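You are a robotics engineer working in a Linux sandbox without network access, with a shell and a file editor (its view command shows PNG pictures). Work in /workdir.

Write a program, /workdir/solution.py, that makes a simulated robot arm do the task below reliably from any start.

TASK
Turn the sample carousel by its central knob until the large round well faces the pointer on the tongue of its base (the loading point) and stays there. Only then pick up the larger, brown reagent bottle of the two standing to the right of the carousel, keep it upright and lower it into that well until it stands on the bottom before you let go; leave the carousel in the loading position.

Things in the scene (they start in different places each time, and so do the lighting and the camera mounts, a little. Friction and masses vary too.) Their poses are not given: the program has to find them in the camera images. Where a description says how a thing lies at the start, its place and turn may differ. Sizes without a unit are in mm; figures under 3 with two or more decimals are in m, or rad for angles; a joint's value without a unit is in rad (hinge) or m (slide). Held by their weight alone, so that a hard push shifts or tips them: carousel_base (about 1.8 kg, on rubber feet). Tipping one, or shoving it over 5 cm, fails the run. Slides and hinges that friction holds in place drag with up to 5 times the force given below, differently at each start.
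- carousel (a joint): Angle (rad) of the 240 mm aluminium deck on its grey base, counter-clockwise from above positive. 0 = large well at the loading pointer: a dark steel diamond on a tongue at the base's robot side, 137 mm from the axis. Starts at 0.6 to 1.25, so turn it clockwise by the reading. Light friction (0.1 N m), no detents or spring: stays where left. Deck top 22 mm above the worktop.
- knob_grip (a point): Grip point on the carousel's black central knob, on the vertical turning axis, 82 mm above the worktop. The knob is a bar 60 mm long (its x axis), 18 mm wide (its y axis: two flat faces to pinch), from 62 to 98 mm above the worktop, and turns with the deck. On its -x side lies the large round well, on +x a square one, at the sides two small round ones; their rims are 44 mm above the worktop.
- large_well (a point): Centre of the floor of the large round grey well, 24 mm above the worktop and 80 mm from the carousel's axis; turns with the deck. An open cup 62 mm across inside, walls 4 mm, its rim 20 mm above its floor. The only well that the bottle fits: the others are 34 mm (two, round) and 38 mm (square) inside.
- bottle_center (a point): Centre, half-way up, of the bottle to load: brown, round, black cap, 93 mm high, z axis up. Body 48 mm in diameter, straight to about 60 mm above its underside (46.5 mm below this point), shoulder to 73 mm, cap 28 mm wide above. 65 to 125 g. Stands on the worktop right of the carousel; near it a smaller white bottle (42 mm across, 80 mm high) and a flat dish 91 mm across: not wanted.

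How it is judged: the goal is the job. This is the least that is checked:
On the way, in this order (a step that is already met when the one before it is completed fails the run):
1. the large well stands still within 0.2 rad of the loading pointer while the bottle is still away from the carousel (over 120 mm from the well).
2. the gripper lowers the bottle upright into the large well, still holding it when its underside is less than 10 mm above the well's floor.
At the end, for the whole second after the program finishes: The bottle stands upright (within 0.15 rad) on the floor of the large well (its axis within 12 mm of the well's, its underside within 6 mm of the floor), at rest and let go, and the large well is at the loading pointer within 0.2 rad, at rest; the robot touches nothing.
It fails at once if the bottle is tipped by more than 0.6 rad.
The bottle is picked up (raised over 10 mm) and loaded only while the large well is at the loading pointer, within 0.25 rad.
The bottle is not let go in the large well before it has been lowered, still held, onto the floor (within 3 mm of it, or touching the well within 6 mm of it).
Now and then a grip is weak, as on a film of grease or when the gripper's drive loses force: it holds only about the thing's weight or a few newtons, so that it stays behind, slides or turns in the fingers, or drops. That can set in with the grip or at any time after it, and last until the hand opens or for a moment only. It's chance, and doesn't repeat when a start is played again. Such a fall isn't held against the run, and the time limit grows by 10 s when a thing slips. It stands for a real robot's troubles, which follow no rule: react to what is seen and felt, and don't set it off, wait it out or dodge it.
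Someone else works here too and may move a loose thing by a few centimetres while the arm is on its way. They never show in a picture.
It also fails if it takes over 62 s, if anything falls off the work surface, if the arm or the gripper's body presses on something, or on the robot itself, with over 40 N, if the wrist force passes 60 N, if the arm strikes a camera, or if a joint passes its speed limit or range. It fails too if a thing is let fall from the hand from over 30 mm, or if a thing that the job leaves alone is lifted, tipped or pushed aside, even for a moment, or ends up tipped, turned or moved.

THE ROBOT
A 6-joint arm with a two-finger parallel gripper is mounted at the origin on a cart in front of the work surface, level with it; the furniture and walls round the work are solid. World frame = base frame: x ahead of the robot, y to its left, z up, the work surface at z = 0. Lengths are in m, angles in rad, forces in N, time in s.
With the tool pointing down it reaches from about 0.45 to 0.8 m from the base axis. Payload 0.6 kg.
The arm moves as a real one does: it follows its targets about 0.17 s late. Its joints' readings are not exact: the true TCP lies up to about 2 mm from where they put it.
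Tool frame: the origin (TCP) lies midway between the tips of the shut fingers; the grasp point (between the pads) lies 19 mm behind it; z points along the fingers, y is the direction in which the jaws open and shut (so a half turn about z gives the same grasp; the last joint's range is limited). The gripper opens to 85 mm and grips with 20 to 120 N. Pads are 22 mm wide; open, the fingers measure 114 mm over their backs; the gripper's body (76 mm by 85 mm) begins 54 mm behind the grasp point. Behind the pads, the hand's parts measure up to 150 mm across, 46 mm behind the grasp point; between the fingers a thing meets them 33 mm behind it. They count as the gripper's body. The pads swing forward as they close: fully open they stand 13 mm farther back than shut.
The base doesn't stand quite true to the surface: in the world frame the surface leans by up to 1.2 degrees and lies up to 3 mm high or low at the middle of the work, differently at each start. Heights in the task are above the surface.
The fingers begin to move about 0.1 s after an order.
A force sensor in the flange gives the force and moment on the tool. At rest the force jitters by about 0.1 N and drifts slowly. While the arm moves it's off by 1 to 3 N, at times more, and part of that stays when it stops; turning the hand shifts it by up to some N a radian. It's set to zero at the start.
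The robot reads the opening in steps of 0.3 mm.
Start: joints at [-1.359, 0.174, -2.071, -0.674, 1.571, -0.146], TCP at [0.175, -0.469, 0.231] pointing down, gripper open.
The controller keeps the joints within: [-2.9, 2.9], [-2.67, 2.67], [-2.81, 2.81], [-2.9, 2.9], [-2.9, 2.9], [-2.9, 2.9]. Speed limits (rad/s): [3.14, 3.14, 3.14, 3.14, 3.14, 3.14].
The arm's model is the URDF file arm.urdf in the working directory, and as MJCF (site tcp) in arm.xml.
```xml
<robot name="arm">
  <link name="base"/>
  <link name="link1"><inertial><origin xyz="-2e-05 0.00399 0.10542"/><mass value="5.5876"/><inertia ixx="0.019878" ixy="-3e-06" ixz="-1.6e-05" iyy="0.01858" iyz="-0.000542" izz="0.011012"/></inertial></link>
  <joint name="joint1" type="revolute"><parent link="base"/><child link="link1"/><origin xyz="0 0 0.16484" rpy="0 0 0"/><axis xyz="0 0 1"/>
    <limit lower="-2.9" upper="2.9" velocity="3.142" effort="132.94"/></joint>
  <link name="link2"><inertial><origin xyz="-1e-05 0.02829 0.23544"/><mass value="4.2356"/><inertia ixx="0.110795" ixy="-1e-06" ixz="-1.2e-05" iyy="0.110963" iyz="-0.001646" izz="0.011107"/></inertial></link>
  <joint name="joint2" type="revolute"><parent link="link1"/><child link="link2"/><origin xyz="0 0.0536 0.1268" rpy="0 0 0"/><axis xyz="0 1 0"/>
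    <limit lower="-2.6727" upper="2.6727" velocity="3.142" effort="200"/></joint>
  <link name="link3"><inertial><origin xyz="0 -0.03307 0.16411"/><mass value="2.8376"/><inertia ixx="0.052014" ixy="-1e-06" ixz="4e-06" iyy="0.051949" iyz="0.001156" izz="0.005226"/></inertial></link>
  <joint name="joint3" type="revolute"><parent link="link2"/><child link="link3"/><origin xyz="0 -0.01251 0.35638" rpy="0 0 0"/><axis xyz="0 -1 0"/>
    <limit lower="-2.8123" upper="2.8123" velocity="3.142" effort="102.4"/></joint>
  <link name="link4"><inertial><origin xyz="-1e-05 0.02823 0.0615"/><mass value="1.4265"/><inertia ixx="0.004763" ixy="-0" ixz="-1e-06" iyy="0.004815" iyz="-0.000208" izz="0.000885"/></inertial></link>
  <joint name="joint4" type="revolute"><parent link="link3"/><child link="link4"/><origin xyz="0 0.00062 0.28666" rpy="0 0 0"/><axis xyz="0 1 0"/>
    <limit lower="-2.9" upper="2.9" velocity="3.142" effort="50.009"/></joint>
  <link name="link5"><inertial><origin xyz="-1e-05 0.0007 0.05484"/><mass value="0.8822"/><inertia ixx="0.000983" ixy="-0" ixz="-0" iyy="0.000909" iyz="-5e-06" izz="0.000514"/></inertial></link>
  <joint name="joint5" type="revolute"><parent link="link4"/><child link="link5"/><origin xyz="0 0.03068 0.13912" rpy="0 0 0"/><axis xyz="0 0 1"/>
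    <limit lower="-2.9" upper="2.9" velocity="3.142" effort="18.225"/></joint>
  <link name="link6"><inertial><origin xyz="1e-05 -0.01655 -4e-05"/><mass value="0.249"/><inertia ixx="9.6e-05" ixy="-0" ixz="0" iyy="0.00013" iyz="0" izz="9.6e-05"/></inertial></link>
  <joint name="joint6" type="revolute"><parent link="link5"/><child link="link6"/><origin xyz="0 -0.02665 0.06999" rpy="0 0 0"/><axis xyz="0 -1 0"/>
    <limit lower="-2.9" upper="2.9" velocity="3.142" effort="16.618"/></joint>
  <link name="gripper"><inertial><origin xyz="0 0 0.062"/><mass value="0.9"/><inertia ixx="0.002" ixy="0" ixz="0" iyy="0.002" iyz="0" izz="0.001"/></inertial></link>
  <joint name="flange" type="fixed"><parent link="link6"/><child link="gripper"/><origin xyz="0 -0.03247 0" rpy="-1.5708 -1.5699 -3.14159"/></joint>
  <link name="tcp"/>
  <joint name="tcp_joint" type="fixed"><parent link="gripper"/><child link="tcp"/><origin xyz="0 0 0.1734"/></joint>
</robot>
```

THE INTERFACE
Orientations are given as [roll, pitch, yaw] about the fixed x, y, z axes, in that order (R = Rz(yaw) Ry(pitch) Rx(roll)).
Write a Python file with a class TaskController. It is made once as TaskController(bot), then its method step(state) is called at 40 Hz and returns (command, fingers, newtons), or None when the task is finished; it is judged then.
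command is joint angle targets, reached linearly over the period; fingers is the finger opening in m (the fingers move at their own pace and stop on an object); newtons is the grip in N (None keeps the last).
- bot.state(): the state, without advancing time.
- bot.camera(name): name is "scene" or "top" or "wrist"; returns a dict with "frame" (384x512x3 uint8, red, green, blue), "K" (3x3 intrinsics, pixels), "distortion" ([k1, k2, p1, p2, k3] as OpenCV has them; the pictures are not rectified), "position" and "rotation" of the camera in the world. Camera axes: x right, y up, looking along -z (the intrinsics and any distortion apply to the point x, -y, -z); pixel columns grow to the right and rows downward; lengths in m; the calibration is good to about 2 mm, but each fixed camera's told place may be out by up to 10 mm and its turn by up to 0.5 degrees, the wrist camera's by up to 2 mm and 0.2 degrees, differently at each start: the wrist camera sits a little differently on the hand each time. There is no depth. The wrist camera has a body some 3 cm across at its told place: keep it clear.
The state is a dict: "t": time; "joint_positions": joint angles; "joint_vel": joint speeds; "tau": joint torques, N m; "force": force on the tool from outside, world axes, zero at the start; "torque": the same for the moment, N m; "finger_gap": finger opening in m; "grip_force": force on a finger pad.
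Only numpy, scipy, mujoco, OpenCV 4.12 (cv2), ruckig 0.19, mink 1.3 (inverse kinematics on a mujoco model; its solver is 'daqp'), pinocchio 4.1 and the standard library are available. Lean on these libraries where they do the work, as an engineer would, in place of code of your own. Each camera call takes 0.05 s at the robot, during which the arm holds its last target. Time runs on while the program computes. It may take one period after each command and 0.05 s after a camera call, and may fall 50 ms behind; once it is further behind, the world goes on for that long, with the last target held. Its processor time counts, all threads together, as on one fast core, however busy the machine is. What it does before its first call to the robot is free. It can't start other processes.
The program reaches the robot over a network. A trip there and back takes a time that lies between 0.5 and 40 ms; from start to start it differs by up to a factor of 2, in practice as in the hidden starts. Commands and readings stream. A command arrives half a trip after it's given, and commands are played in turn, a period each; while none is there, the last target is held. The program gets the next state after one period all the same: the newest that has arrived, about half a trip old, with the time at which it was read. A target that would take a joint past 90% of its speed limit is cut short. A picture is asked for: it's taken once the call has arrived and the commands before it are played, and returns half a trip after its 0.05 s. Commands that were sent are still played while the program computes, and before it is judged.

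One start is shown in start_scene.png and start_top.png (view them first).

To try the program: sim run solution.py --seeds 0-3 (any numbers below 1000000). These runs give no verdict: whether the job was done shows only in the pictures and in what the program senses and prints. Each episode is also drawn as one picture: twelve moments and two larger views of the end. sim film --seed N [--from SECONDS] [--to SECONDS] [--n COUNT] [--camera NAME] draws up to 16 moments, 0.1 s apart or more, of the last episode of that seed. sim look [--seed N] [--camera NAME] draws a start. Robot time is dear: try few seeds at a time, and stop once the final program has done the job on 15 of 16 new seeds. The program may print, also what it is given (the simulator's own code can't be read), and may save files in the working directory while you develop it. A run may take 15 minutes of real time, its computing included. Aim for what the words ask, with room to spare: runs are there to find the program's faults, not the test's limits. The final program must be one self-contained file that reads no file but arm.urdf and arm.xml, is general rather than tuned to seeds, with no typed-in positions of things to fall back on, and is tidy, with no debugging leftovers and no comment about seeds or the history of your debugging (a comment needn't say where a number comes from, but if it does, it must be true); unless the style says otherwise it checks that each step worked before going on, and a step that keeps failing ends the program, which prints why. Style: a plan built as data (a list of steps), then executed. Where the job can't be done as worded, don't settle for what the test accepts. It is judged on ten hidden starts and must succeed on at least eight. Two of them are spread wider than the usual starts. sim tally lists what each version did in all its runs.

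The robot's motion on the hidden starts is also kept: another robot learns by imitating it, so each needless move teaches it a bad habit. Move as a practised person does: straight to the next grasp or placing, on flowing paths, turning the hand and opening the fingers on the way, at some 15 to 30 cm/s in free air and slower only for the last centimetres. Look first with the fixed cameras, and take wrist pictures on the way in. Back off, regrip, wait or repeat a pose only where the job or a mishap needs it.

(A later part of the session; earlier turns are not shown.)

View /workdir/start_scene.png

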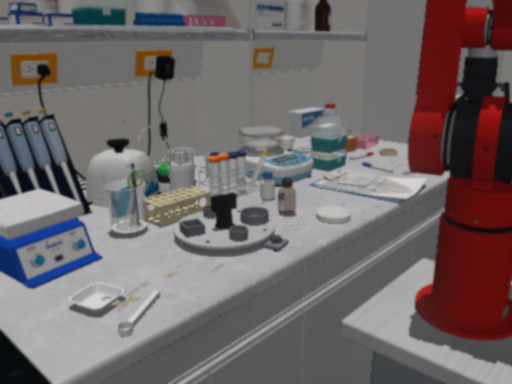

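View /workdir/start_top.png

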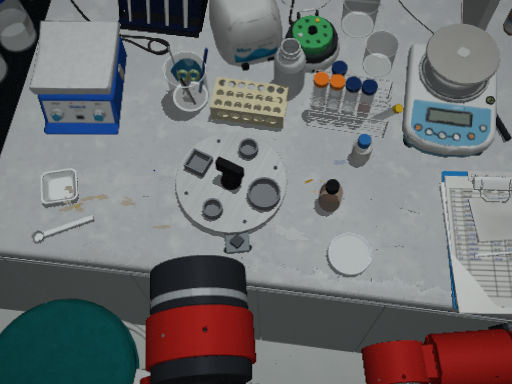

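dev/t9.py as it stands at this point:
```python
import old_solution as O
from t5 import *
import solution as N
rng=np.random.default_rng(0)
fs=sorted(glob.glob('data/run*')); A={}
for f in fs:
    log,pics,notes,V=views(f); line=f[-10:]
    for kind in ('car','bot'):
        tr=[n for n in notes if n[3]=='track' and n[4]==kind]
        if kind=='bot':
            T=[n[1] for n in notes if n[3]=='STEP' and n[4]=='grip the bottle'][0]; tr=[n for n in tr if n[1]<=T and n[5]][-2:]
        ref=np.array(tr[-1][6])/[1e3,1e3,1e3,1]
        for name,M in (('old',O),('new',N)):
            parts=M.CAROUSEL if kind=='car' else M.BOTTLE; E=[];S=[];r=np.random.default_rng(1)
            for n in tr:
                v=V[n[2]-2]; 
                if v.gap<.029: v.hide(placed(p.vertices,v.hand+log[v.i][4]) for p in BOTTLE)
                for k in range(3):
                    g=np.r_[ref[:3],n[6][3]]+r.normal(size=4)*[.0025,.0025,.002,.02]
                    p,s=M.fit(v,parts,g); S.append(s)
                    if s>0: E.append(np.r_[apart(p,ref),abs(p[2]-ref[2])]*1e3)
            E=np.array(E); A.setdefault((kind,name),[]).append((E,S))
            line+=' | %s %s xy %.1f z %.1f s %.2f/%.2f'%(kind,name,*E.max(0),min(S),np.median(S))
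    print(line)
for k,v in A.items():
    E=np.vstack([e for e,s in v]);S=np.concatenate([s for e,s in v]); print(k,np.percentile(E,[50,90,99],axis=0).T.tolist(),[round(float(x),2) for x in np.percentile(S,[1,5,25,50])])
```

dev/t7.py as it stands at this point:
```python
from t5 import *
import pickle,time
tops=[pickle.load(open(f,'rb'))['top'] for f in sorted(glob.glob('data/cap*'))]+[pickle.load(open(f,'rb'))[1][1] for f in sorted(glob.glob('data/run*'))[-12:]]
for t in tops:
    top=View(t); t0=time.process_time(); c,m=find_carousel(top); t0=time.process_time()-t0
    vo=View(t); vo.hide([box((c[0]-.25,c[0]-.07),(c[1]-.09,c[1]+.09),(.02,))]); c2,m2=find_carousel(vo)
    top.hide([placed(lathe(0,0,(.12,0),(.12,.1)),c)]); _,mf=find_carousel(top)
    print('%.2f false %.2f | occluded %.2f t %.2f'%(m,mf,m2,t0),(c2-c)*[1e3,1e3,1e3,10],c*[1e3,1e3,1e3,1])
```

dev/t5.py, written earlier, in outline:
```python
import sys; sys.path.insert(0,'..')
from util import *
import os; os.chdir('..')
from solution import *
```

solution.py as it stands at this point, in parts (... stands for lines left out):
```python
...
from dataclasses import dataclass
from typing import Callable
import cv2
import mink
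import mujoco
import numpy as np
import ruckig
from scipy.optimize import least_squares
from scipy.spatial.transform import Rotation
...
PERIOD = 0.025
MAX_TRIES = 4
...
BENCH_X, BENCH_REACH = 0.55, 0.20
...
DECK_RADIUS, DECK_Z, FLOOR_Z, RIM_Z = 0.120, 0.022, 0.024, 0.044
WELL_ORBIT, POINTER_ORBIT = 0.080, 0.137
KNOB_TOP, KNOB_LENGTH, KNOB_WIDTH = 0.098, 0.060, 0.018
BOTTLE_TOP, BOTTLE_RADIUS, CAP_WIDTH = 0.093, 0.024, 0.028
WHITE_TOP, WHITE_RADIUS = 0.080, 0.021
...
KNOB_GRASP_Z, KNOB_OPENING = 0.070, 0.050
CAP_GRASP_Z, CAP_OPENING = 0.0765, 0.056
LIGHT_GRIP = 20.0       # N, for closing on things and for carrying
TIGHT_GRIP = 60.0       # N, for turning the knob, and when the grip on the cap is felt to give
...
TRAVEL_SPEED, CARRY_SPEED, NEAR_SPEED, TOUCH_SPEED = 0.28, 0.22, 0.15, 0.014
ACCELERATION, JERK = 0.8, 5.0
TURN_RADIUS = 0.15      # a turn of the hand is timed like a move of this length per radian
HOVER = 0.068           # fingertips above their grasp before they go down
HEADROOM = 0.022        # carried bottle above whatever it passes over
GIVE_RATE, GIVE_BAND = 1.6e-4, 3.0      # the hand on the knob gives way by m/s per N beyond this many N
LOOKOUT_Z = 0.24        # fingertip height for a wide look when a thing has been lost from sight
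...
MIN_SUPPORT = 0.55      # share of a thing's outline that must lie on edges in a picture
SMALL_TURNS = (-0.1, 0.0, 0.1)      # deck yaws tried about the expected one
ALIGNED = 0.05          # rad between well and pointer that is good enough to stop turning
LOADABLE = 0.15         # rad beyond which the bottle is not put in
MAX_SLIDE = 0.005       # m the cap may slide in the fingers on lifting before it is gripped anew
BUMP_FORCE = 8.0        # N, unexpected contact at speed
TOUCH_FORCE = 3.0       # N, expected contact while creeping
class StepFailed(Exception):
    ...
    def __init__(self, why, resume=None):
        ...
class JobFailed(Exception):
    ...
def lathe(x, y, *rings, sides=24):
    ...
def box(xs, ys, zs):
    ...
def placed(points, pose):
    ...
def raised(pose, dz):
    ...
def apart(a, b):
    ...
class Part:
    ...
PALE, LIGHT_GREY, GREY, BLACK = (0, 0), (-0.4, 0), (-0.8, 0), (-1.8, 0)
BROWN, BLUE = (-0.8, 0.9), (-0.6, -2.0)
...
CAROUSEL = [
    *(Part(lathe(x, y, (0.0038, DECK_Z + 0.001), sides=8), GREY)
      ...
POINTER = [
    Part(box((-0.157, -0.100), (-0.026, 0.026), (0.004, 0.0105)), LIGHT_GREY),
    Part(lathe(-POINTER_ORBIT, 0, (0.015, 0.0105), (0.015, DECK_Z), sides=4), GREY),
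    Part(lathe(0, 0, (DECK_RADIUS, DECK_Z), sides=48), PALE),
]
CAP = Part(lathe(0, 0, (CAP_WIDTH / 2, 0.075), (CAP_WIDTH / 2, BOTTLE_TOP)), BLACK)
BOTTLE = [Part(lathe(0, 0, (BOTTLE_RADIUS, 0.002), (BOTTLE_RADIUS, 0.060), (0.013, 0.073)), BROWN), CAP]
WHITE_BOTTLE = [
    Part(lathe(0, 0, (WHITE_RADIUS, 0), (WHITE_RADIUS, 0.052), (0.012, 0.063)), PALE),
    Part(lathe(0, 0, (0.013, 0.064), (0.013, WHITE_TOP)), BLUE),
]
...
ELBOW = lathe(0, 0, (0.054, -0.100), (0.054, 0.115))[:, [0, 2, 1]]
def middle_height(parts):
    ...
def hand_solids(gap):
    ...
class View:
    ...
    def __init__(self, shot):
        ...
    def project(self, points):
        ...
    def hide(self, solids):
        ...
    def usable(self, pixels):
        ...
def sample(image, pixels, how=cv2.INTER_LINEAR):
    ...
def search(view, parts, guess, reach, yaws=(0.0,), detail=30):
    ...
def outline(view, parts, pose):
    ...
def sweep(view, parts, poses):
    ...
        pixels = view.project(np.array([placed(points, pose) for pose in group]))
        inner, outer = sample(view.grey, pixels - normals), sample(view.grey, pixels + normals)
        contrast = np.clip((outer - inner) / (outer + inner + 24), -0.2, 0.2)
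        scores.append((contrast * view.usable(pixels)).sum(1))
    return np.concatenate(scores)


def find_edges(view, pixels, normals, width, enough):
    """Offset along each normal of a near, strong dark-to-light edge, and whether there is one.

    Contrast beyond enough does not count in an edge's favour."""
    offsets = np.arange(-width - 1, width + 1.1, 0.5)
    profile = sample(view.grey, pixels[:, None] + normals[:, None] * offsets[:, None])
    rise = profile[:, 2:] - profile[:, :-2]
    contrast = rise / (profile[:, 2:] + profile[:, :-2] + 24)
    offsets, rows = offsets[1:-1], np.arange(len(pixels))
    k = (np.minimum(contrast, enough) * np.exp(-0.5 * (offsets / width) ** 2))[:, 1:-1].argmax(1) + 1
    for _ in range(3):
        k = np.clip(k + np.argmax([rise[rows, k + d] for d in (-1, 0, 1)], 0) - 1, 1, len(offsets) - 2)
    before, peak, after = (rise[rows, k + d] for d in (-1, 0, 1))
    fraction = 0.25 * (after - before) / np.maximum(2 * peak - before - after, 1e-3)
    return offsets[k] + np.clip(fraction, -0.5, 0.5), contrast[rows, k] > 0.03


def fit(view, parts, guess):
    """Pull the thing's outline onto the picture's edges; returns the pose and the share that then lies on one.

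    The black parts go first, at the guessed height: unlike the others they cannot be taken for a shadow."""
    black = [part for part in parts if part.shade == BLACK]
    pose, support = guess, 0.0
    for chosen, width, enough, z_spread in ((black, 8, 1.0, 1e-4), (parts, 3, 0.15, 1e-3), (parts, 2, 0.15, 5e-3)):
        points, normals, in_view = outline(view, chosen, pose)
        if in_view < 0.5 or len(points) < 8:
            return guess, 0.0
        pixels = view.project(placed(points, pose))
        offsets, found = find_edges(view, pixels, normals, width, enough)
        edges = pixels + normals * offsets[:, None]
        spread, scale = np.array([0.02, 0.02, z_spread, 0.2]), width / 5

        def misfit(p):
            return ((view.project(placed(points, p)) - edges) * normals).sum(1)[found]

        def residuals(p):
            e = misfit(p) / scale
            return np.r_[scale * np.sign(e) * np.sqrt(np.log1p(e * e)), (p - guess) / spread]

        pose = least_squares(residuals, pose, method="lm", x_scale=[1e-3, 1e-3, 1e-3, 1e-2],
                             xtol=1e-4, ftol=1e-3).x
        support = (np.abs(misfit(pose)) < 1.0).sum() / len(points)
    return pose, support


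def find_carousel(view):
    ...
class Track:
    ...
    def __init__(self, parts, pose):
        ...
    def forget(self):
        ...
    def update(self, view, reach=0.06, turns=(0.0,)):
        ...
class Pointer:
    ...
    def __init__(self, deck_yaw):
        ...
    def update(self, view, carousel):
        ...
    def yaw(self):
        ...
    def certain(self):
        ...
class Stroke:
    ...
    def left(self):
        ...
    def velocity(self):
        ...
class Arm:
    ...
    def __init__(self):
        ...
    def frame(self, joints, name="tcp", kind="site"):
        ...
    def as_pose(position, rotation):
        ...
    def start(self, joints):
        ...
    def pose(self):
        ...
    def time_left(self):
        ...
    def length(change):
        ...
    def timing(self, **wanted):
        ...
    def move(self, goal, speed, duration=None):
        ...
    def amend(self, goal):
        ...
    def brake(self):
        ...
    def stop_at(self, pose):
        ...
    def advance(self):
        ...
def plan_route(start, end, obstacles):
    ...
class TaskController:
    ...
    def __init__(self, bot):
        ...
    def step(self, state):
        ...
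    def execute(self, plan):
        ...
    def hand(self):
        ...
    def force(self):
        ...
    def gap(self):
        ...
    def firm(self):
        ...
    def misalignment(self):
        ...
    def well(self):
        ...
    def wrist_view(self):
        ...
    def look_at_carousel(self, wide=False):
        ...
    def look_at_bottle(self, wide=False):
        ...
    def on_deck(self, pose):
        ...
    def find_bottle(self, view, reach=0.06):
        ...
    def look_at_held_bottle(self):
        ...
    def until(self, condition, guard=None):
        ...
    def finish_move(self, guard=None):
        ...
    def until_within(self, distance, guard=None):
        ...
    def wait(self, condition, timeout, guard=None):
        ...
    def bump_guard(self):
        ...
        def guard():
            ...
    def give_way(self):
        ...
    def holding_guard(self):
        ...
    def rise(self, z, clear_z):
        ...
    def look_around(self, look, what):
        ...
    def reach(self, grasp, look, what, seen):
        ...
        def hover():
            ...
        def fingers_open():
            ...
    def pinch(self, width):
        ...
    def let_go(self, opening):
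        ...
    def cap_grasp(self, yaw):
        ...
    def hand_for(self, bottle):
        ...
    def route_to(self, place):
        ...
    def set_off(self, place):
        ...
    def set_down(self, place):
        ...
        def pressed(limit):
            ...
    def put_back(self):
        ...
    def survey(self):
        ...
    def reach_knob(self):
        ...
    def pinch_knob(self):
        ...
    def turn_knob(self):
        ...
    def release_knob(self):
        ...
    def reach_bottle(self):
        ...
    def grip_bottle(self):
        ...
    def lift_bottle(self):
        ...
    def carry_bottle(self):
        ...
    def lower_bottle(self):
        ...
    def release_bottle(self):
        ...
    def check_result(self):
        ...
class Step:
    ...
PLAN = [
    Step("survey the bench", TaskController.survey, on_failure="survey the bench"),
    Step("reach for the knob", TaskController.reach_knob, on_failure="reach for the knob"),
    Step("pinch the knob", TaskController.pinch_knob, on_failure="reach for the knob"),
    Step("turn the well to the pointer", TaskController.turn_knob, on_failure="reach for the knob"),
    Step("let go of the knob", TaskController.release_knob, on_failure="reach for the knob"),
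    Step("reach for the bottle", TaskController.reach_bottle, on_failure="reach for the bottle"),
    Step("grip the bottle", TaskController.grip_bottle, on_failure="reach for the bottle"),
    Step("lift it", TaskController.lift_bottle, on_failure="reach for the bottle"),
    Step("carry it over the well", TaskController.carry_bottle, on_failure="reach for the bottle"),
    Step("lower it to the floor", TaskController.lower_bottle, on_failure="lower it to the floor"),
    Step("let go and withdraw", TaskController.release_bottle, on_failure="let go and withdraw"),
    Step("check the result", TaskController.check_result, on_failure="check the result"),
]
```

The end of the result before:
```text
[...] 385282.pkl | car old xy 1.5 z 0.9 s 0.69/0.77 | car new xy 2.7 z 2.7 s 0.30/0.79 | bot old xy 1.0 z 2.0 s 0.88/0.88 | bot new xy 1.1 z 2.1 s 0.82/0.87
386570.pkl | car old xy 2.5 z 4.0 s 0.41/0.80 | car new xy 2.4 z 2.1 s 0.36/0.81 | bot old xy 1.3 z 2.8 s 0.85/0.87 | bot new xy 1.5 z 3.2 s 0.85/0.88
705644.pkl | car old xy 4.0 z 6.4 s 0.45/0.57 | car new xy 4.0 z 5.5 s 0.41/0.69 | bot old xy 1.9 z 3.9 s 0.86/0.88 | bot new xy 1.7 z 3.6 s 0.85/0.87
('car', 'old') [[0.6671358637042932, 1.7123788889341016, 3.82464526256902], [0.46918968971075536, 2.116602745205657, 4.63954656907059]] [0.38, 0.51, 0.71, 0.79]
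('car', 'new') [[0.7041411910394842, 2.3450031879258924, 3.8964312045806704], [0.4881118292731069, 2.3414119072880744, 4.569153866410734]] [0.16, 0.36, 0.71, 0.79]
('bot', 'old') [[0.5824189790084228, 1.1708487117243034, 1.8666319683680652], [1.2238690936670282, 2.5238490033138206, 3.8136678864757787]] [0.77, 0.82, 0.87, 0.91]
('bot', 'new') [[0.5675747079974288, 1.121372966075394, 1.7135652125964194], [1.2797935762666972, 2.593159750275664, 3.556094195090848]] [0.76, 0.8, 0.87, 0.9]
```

```bash
cd /workdir; cp dev/old_solution.py solution.py; python - <<'E'
s=open('solution.py').read()
def rep(a,b):
    global s
    assert s.count(a)==1,a
    s=s.replace(a,b)
def between(a,b,new):
    global s
    i=s.index(a);j=s.index(b,i); s=s[:i]+new+s[j:]
between('def find_edges(','    k = (np.minimum','''def edge_profiles(view, pixels, normals, width):
    """Half-pixel offsets up to width along each normal, with the rise in brightness and the contrast at each."""
    offsets = np.arange(-width - 1, width + 1.1, 0.5)
    profile = sample(view.grey, pixels[:, None] + normals[:, None] * offsets[:, None])
    rise = profile[:, 2:] - profile[:, :-2]
    return offsets[1:-1], rise, rise / (profile[:, 2:] + profile[:, :-2] + 24)


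def vote(view, points, normals, pose):
    """The pose on a grid about this one that puts most outline points on edges, which shadows cannot outvote."""
    pixels = view.project(placed(points, pose))
    offsets, _, contrast = edge_profiles(view, pixels, normals, 14)
    cell = np.array([0.0015, 0.0015, 0.003, 0.015])
    shifts = np.array([((view.project(placed(points, pose + step)) - pixels) * normals).sum(1)
                       for step in np.diag(cell)])
    grid = np.mgrid[-4:5, -4:5, -1:2, -3:4].reshape(4, -1).T
    k = np.clip(np.rint(2 * (grid @ shifts - offsets[0])), 0, len(offsets) - 1).astype(int)
    votes = np.clip(contrast, 0, 0.12)[np.arange(len(points)), k].sum(1)
    return pose + cell * grid[votes.argmax()]


def find_edges(view, pixels, normals, width):
    """Offset along each normal of the nearest clear dark-to-light edge, and whether there is one."""
    offsets, rise, contrast = edge_profiles(view, pixels, normals, width)
    rows = np.arange(len(pixels))
''')
between('def fit(','        def misfit','''def fit(view, parts, guess):
    """Pull the thing's outline onto the picture's edges; returns the pose and the share that then lies on one."""
    points, normals, in_view = outline(view, parts, guess)
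    if in_view < 0.5 or len(points) < 20:
        return guess, 0.0
    pose = vote(view, points, normals, guess)
    spread = np.array([0.02, 0.02, 0.005, 0.2])
    for width in (2.5, 2):
        pixels = view.project(placed(points, pose))
        offsets, found = find_edges(view, pixels, normals, width)
        edges = pixels + normals * offsets[:, None]
        scale = width / 5

''')
rep('''        support = (np.abs(misfit(pose)) < 1.0).sum() / len(points)
    return pose, support''','''    return pose, (np.abs(misfit(pose)) < 1.0).sum() / len(points)''')
open('solution.py','w').write(s)
E
cd dev; python t9.py | cut -c1-190; python t7.py | cut -c1-70; cat > t10.py <<'E'
import old_solution as O
from t5 import *
import solution as N, time
log,pics,notes,V=views(sorted(glob.glob('data/run*'))[-1])
for M in (O,N):
    c,s=M.find_carousel(View(pics[1])); T=M.Track(M.CAROUSEL,c*[1,1,0,1]); print(M.__name__,c*1e3,s)
    for v in V[:9]:
        t=time.process_time(); r=T.update(v,turns=SMALL_TURNS); t=time.process_time()-t; print(r,T.pose*1e3,'%.2f %.0f ms'%(M.fit(v,M.CAROUSEL,T.pose)[1],t*1e3))
print([n for n in notes if n[4]=='car'][-1])
E
python t10.py
```

```text
276106.pkl | car old xy 3.2 z 5.1 s 0.00/0.73 | car new xy 1.1 z 1.4 s 0.00/0.73 | bot old xy 0.4 z 0.9 s 0.85/0.86 | bot new xy 0.4 z 1.0 s 0.85/0.87
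278302.pkl | car old xy 1.9 z 1.1 s 0.68/0.73 | car new xy 2.9 z 3.1 s 0.41/0.76 | bot old xy 1.0 z 2.3 s 0.84/0.88 | bot new xy 1.0 z 2.4 s 0.86/0.87
384412.pkl | car old xy 3.1 z 4.7 s 0.38/0.72 | car new xy 0.8 z 1.1 s 0.56/0.74 | bot old xy 0.3 z 0.6 s 0.86/0.87 | bot new xy 0.4 z 0.7 s 0.85/0.87
386053.pkl | car old xy 2.3 z 2.8 s 0.38/0.84 | car new xy 0.6 z 0.6 s 0.63/0.86 | bot old xy 1.2 z 1.8 s 0.83/0.89 | bot new xy 1.1 z 1.4 s 0.80/0.86
392326.pkl | car old xy 1.2 z 0.9 s 0.72/0.82 | car new xy 1.3 z 0.9 s 0.73/0.83 | bot old xy 1.1 z 2.0 s 0.86/0.92 | bot new xy 1.2 z 2.3 s 0.90/0.92
397442.pkl | car old xy 3.5 z 2.4 s 0.39/0.75 | car new xy 2.1 z 2.3 s 0.66/0.75 | bot old xy 1.1 z 2.6 s 0.88/0.90 | bot new xy 1.1 z 3.1 s 0.88/0.90
415355.pkl | car old xy 2.0 z 3.5 s 0.39/0.82 | car new xy 2.5 z 1.1 s 0.41/0.83 | bot old xy 1.0 z 2.4 s 0.89/0.92 | bot new xy 1.0 z 2.5 s 0.91/0.93
418315.pkl | car old xy 2.6 z 3.6 s 0.38/0.79 | car new xy 1.8 z 1.0 s 0.63/0.81 | bot old xy 1.3 z 2.6 s 0.85/0.86 | bot new xy 1.4 z 2.7 s 0.85/0.87
422731.pkl | car old xy 0.7 z 1.2 s 0.73/0.82 | car new xy 0.7 z 1.1 s 0.59/0.83 | bot old xy 0.9 z 2.1 s 0.91/0.93 | bot new xy 0.8 z 1.8 s 0.90/0.94
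439439.pkl | car old xy 3.4 z 5.7 s 0.38/0.84 | car new xy 3.2 z 3.9 s 0.40/0.85 | bot old xy 0.3 z 1.3 s 0.89/0.93 | bot new xy 0.3 z 1.4 s 0.90/0.91
643207.pkl | car old xy 1.1 z 1.3 s 0.58/0.79 | car new xy 1.1 z 1.4 s 0.53/0.79 | bot old xy 1.4 z 3.5 s 0.85/0.90 | bot new xy 1.4 z 3.6 s 0.87/0.90
645234.pkl | car old xy 0.7 z 0.7 s 0.72/0.91 | car new xy 0.8 z 1.0 s 0.66/0.91 | bot old xy 0.3 z 0.4 s 0.96/0.98 | bot new xy 0.3 z 0.4 s 0.96/0.98
654272.pkl | car old xy 1.0 z 0.5 s 0.70/0.80 | car new xy 2.4 z 2.9 s 0.48/0.79 | bot old xy 1.2 z 2.8 s 0.92/0.95 | bot new xy 1.4 z 3.2 s 0.91/0.94
670111.pkl | car old xy 2.5 z 2.7 s 0.38/0.75 | car new xy 2.4 z 2.9 s 0.37/0.74 | bot old xy 0.9 z 1.6 s 0.88/0.92 | bot new xy 0.9 z 1.8 s 0.90/0.91
680273.pkl | car old xy 2.4 z 4.1 s 0.42/0.76 | car new xy 0.7 z 2.1 s 0.50/0.80 | bot old xy 0.3 z 0.7 s 0.97/0.98 | bot new xy 0.3 z 0.5 s 0.98/0.98
680615.pkl | car old xy 3.9 z 4.3 s 0.52/0.69 | car new xy 5.4 z 5.9 s 0.53/0.68 | bot old xy 1.6 z 3.7 s 0.78/0.80 | bot new xy 2.0 z 4.6 s 0.75/0.79
684925.pkl | car old xy 2.6 z 3.3 s 0.37/0.83 | car new xy 0.7 z 1.5 s 0.55/0.85 | bot old xy 0.4 z 0.4 s 0.83/0.87 | bot new xy 0.5 z 0.6 s 0.82/0.87
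896021.pkl | car old xy 0.6 z 0.9 s 0.70/0.81 | car new xy 1.2 z 3.3 s 0.55/0.81 | bot old xy 0.5 z 1.1 s 0.94/0.96 | bot new xy 0.5 z 1.1 s 0.93/0.95
896072.pkl | car old xy 1.0 z 1.2 s 0.67/0.82 | car new xy 2.0 z 2.7 s 0.34/0.82 | bot old xy 0.7 z 2.2 s 0.85/0.88 | bot new xy 0.7 z 2.2 s 0.85/0.88
902727.pkl | car old xy 2.4 z 3.7 s 0.39/0.77 | car new xy 1.7 z 1.8 s 0.70/0.76 | bot old xy 1.0 z 2.0 s 0.86/0.92 | bot new xy 1.0 z 1.9 s 0.83/0.90
911381.pkl | car old xy 2.7 z 4.3 s 0.47/0.75 | car new xy 2.9 z 4.5 s 0.46/0.73 | bot old xy 1.9 z 4.7 s 0.74/0.82 | bot new xy 1.2 z 2.9 s 0.73/0.81
307584.pkl | car old xy 1.1 z 0.8 s 0.55/0.85 | car new xy 1.2 z 1.4 s 0.50/0.87 | bot old xy 0.6 z 0.8 s 0.91/0.97 | bot new xy 0.6 z 0.9 s 0.94/0.95
312632.pkl | car old xy 2.2 z 3.5 s 0.40/0.85 | car new xy 0.9 z 1.0 s 0.69/0.85 | bot old xy 0.6 z 1.3 s 0.90/0.94 | bot new xy 0.7 z 1.4 s 0.90/0.94
383178.pkl | car old xy 1.3 z 1.1 s 0.55/0.86 | car new xy 1.3 z 0.6 s 0.74/0.85 | bot old xy 0.5 z 0.7 s 0.93/0.94 | bot new xy 0.6 z 0.9 s 0.90/0.94
384378.pkl | car old xy 0.9 z 0.9 s 0.72/0.84 | car new xy 0.9 z 0.9 s 0.70/0.84 | bot old xy 0.5 z 1.5 s 0.88/0.91 | bot new xy 0.5 z 1.5 s 0.90/0.91
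385282.pkl | car old xy 1.5 z 0.9 s 0.69/0.77 | car new xy 2.6 z 3.5 s 0.40/0.78 | bot old xy 1.0 z 2.0 s 0.88/0.88 | bot new xy 1.2 z 2.2 s 0.86/0.90
386570.pkl | car old xy 2.5 z 4.0 s 0.41/0.80 | car new xy 1.5 z 1.3 s 0.62/0.82 | bot old xy 1.3 z 2.8 s 0.85/0.87 | bot new xy 1.4 z 3.1 s 0.85/0.86
705644.pkl | car old xy 4.0 z 6.4 s 0.45/0.57 | car new xy 4.0 z 5.1 s 0.53/0.72 | bot old xy 1.9 z 3.9 s 0.86/0.88 | bot new xy 1.7 z 3.5 s 0.84/0.91
('car', 'old') [[0.6671358637042932, 1.7123788889341016, 3.82464526256902], [0.46918968971075536, 2.116602745205657, 4.63954656907059]] [0.38, 0.51, 0.71, 0.79]
('car', 'new') [[0.678892326254058, 2.0666207406267523, 3.9471376467983688], [0.506965811105513, 2.133681603588713, 4.4304695971033565]] [0.4, 0.55, 0.72, 0.79]
('bot', 'old') [[0.5824189790084228, 1.1708487117243034, 1.8666319683680652], [1.2238690936670282, 2.5238490033138206, 3.8136678864757787]] [0.77, 0.82, 0.87, 0.91]
('bot', 'new') [[0.5828258444634636, 1.1853806078852769, 1.7563158882443872], [1.2719283851574466, 2.598396611317133, 4.249082650058888]] [0.76, 0.81, 0.87, 0.91]
0.85 false 0.17 | occluded 0.82 t 0.72 [-0.5 -0.2  0.8 -0. ] [535.9 19
0.84 false 0.15 | occluded 0.81 t 0.83 [ 0.2 -0.  -0.6  0. ] [579.6 17
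0.78 false 0.13 | occluded 0.74 t 0.68 [-0.3 -0.1 -0.1  0. ] [532.7 15
0.90 false 0.15 | occluded 0.88 t 0.65 [ 0.  -0.1 -0.2  0. ] [528.1 12
0.90 false 0.13 | occluded 0.91 t 0.77 [-1.3 -0.4  2.2  0. ] [543.4  4
0.85 false 0.20 | occluded 0.82 t 0.68 [-1.1 -0.6  1.4  0.1] [533.2  5
0.85 false 0.11 | occluded 0.83 t 0.66 [-0.3 -0.2  0.4  0. ] [520.4  7
0.93 false 0.21 | occluded 0.91 t 0.71 [ 0.3  0.1 -0.6  0. ] [573.6 15
0.83 false 0.13 | occluded 0.81 t 0.70 [-0.5  0.   0.5  0. ] [526.5 13
0.77 false 0.21 | occluded 0.77 t 0.66 [-0.1 -0.4  0.1  0. ] [526.9 14
0.95 false 0.10 | occluded 0.94 t 0.69 [-0.9 -0.1  1.5  0. ] [546.1  2
0.92 false 0.24 | occluded 0.90 t 0.71 [-1.  -0.2  1.8 -0. ] [507.7  2
0.83 false 0.21 | occluded 0.79 t 0.76 [-0.5 -0.1  0.4 -0. ] [532.8  -
0.85 false 0.09 | occluded 0.83 t 0.75 [-0.1 -0.1  0.1  0. ] [515.3  4
0.91 false 0.15 | occluded 0.91 t 0.70 [ 0.4 -0.  -0.9  0. ] [537.2 16
0.86 false 0.16 | occluded 0.87 t 0.75 [-0.9 -0.7  1.2  0. ] [515.  17
0.97 false 0.33 | occluded 0.96 t 0.70 [-0.5 -0.3  0.6  0. ] [561.3 17
0.94 false 0.21 | occluded 0.94 t 0.83 [-0.3  0.   0.7 -0. ] [525.8  1
0.80 false 0.14 | occluded 0.78 t 0.84 [-0.1  0.   0.2  0. ] [587.3  4
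0.94 false 0.21 | occluded 0.94 t 0.78 [-0.3  0.   0.7 -0. ] [525.8  1
0.80 false 0.14 | occluded 0.78 t 0.91 [-0.1  0.   0.2  0. ] [587.3  4
0.90 false 0.14 | occluded 0.88 t 0.69 [ 0.1 -0.  -0.4  0. ] [528.1 12
0.85 false 0.11 | occluded 0.84 t 0.86 [-0.3 -0.2  0.3  0. ] [520.5  7
0.83 false 0.13 | occluded 0.85 t 0.70 [-0.  -0.1 -0.3  0. ] [525.1 13
old_solution [525.1 139.5   0.8 915.9] 0.8258064516129032
True [519.5 146.9  -2.1 933.1] 0.55 42 ms
False [519.5 146.9  -2.1 933.1] 0.49 73 ms
True [519.8 144.7   1.7 909. ] 0.58 58 ms
True [520.  144.4   2.  908. ] 0.57 62 ms
False [520.  144.4   2.  908. ] 0.54 64 ms
False [520.  144.4   2.  908. ] 0.55 48 ms
True [520.2 144.2   2.  907.9] 0.59 43 ms
True [520.4 144.1   1.5 909.3] 0.54 44 ms
True [520.4 143.4   2.2 913.6] 0.68 53 ms
solution [525.1 139.5   0.8 916.5] 0.832258064516129
True [519.5 146.9  -2.  933. ] 0.56 161 ms
True [519.2 141.6  -2.  917.7] 0.65 177 ms
True [518.8 140.9  -1.7 913.7] 0.77 158 ms
True [518.8 140.7  -1.4 913.7] 0.78 48 ms
True [518.8 140.5  -1.4 912.6] 0.70 150 ms
True [518.7 140.4  -1.2 913. ] 0.75 142 ms
True [518.7 140.4  -1.1 913.5] 0.80 34 ms
True [518.7 140.3  -1.1 913.6] 0.73 146 ms
True [518.9 140.4  -0.8 912.9] 0.66 175 ms
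(22.78, 842, 22, 'track', 'car', True, [519.526, 143.162, 1.399, 0.227], 'hand', [442.2, 125.2, 165.9, 0.2])
```

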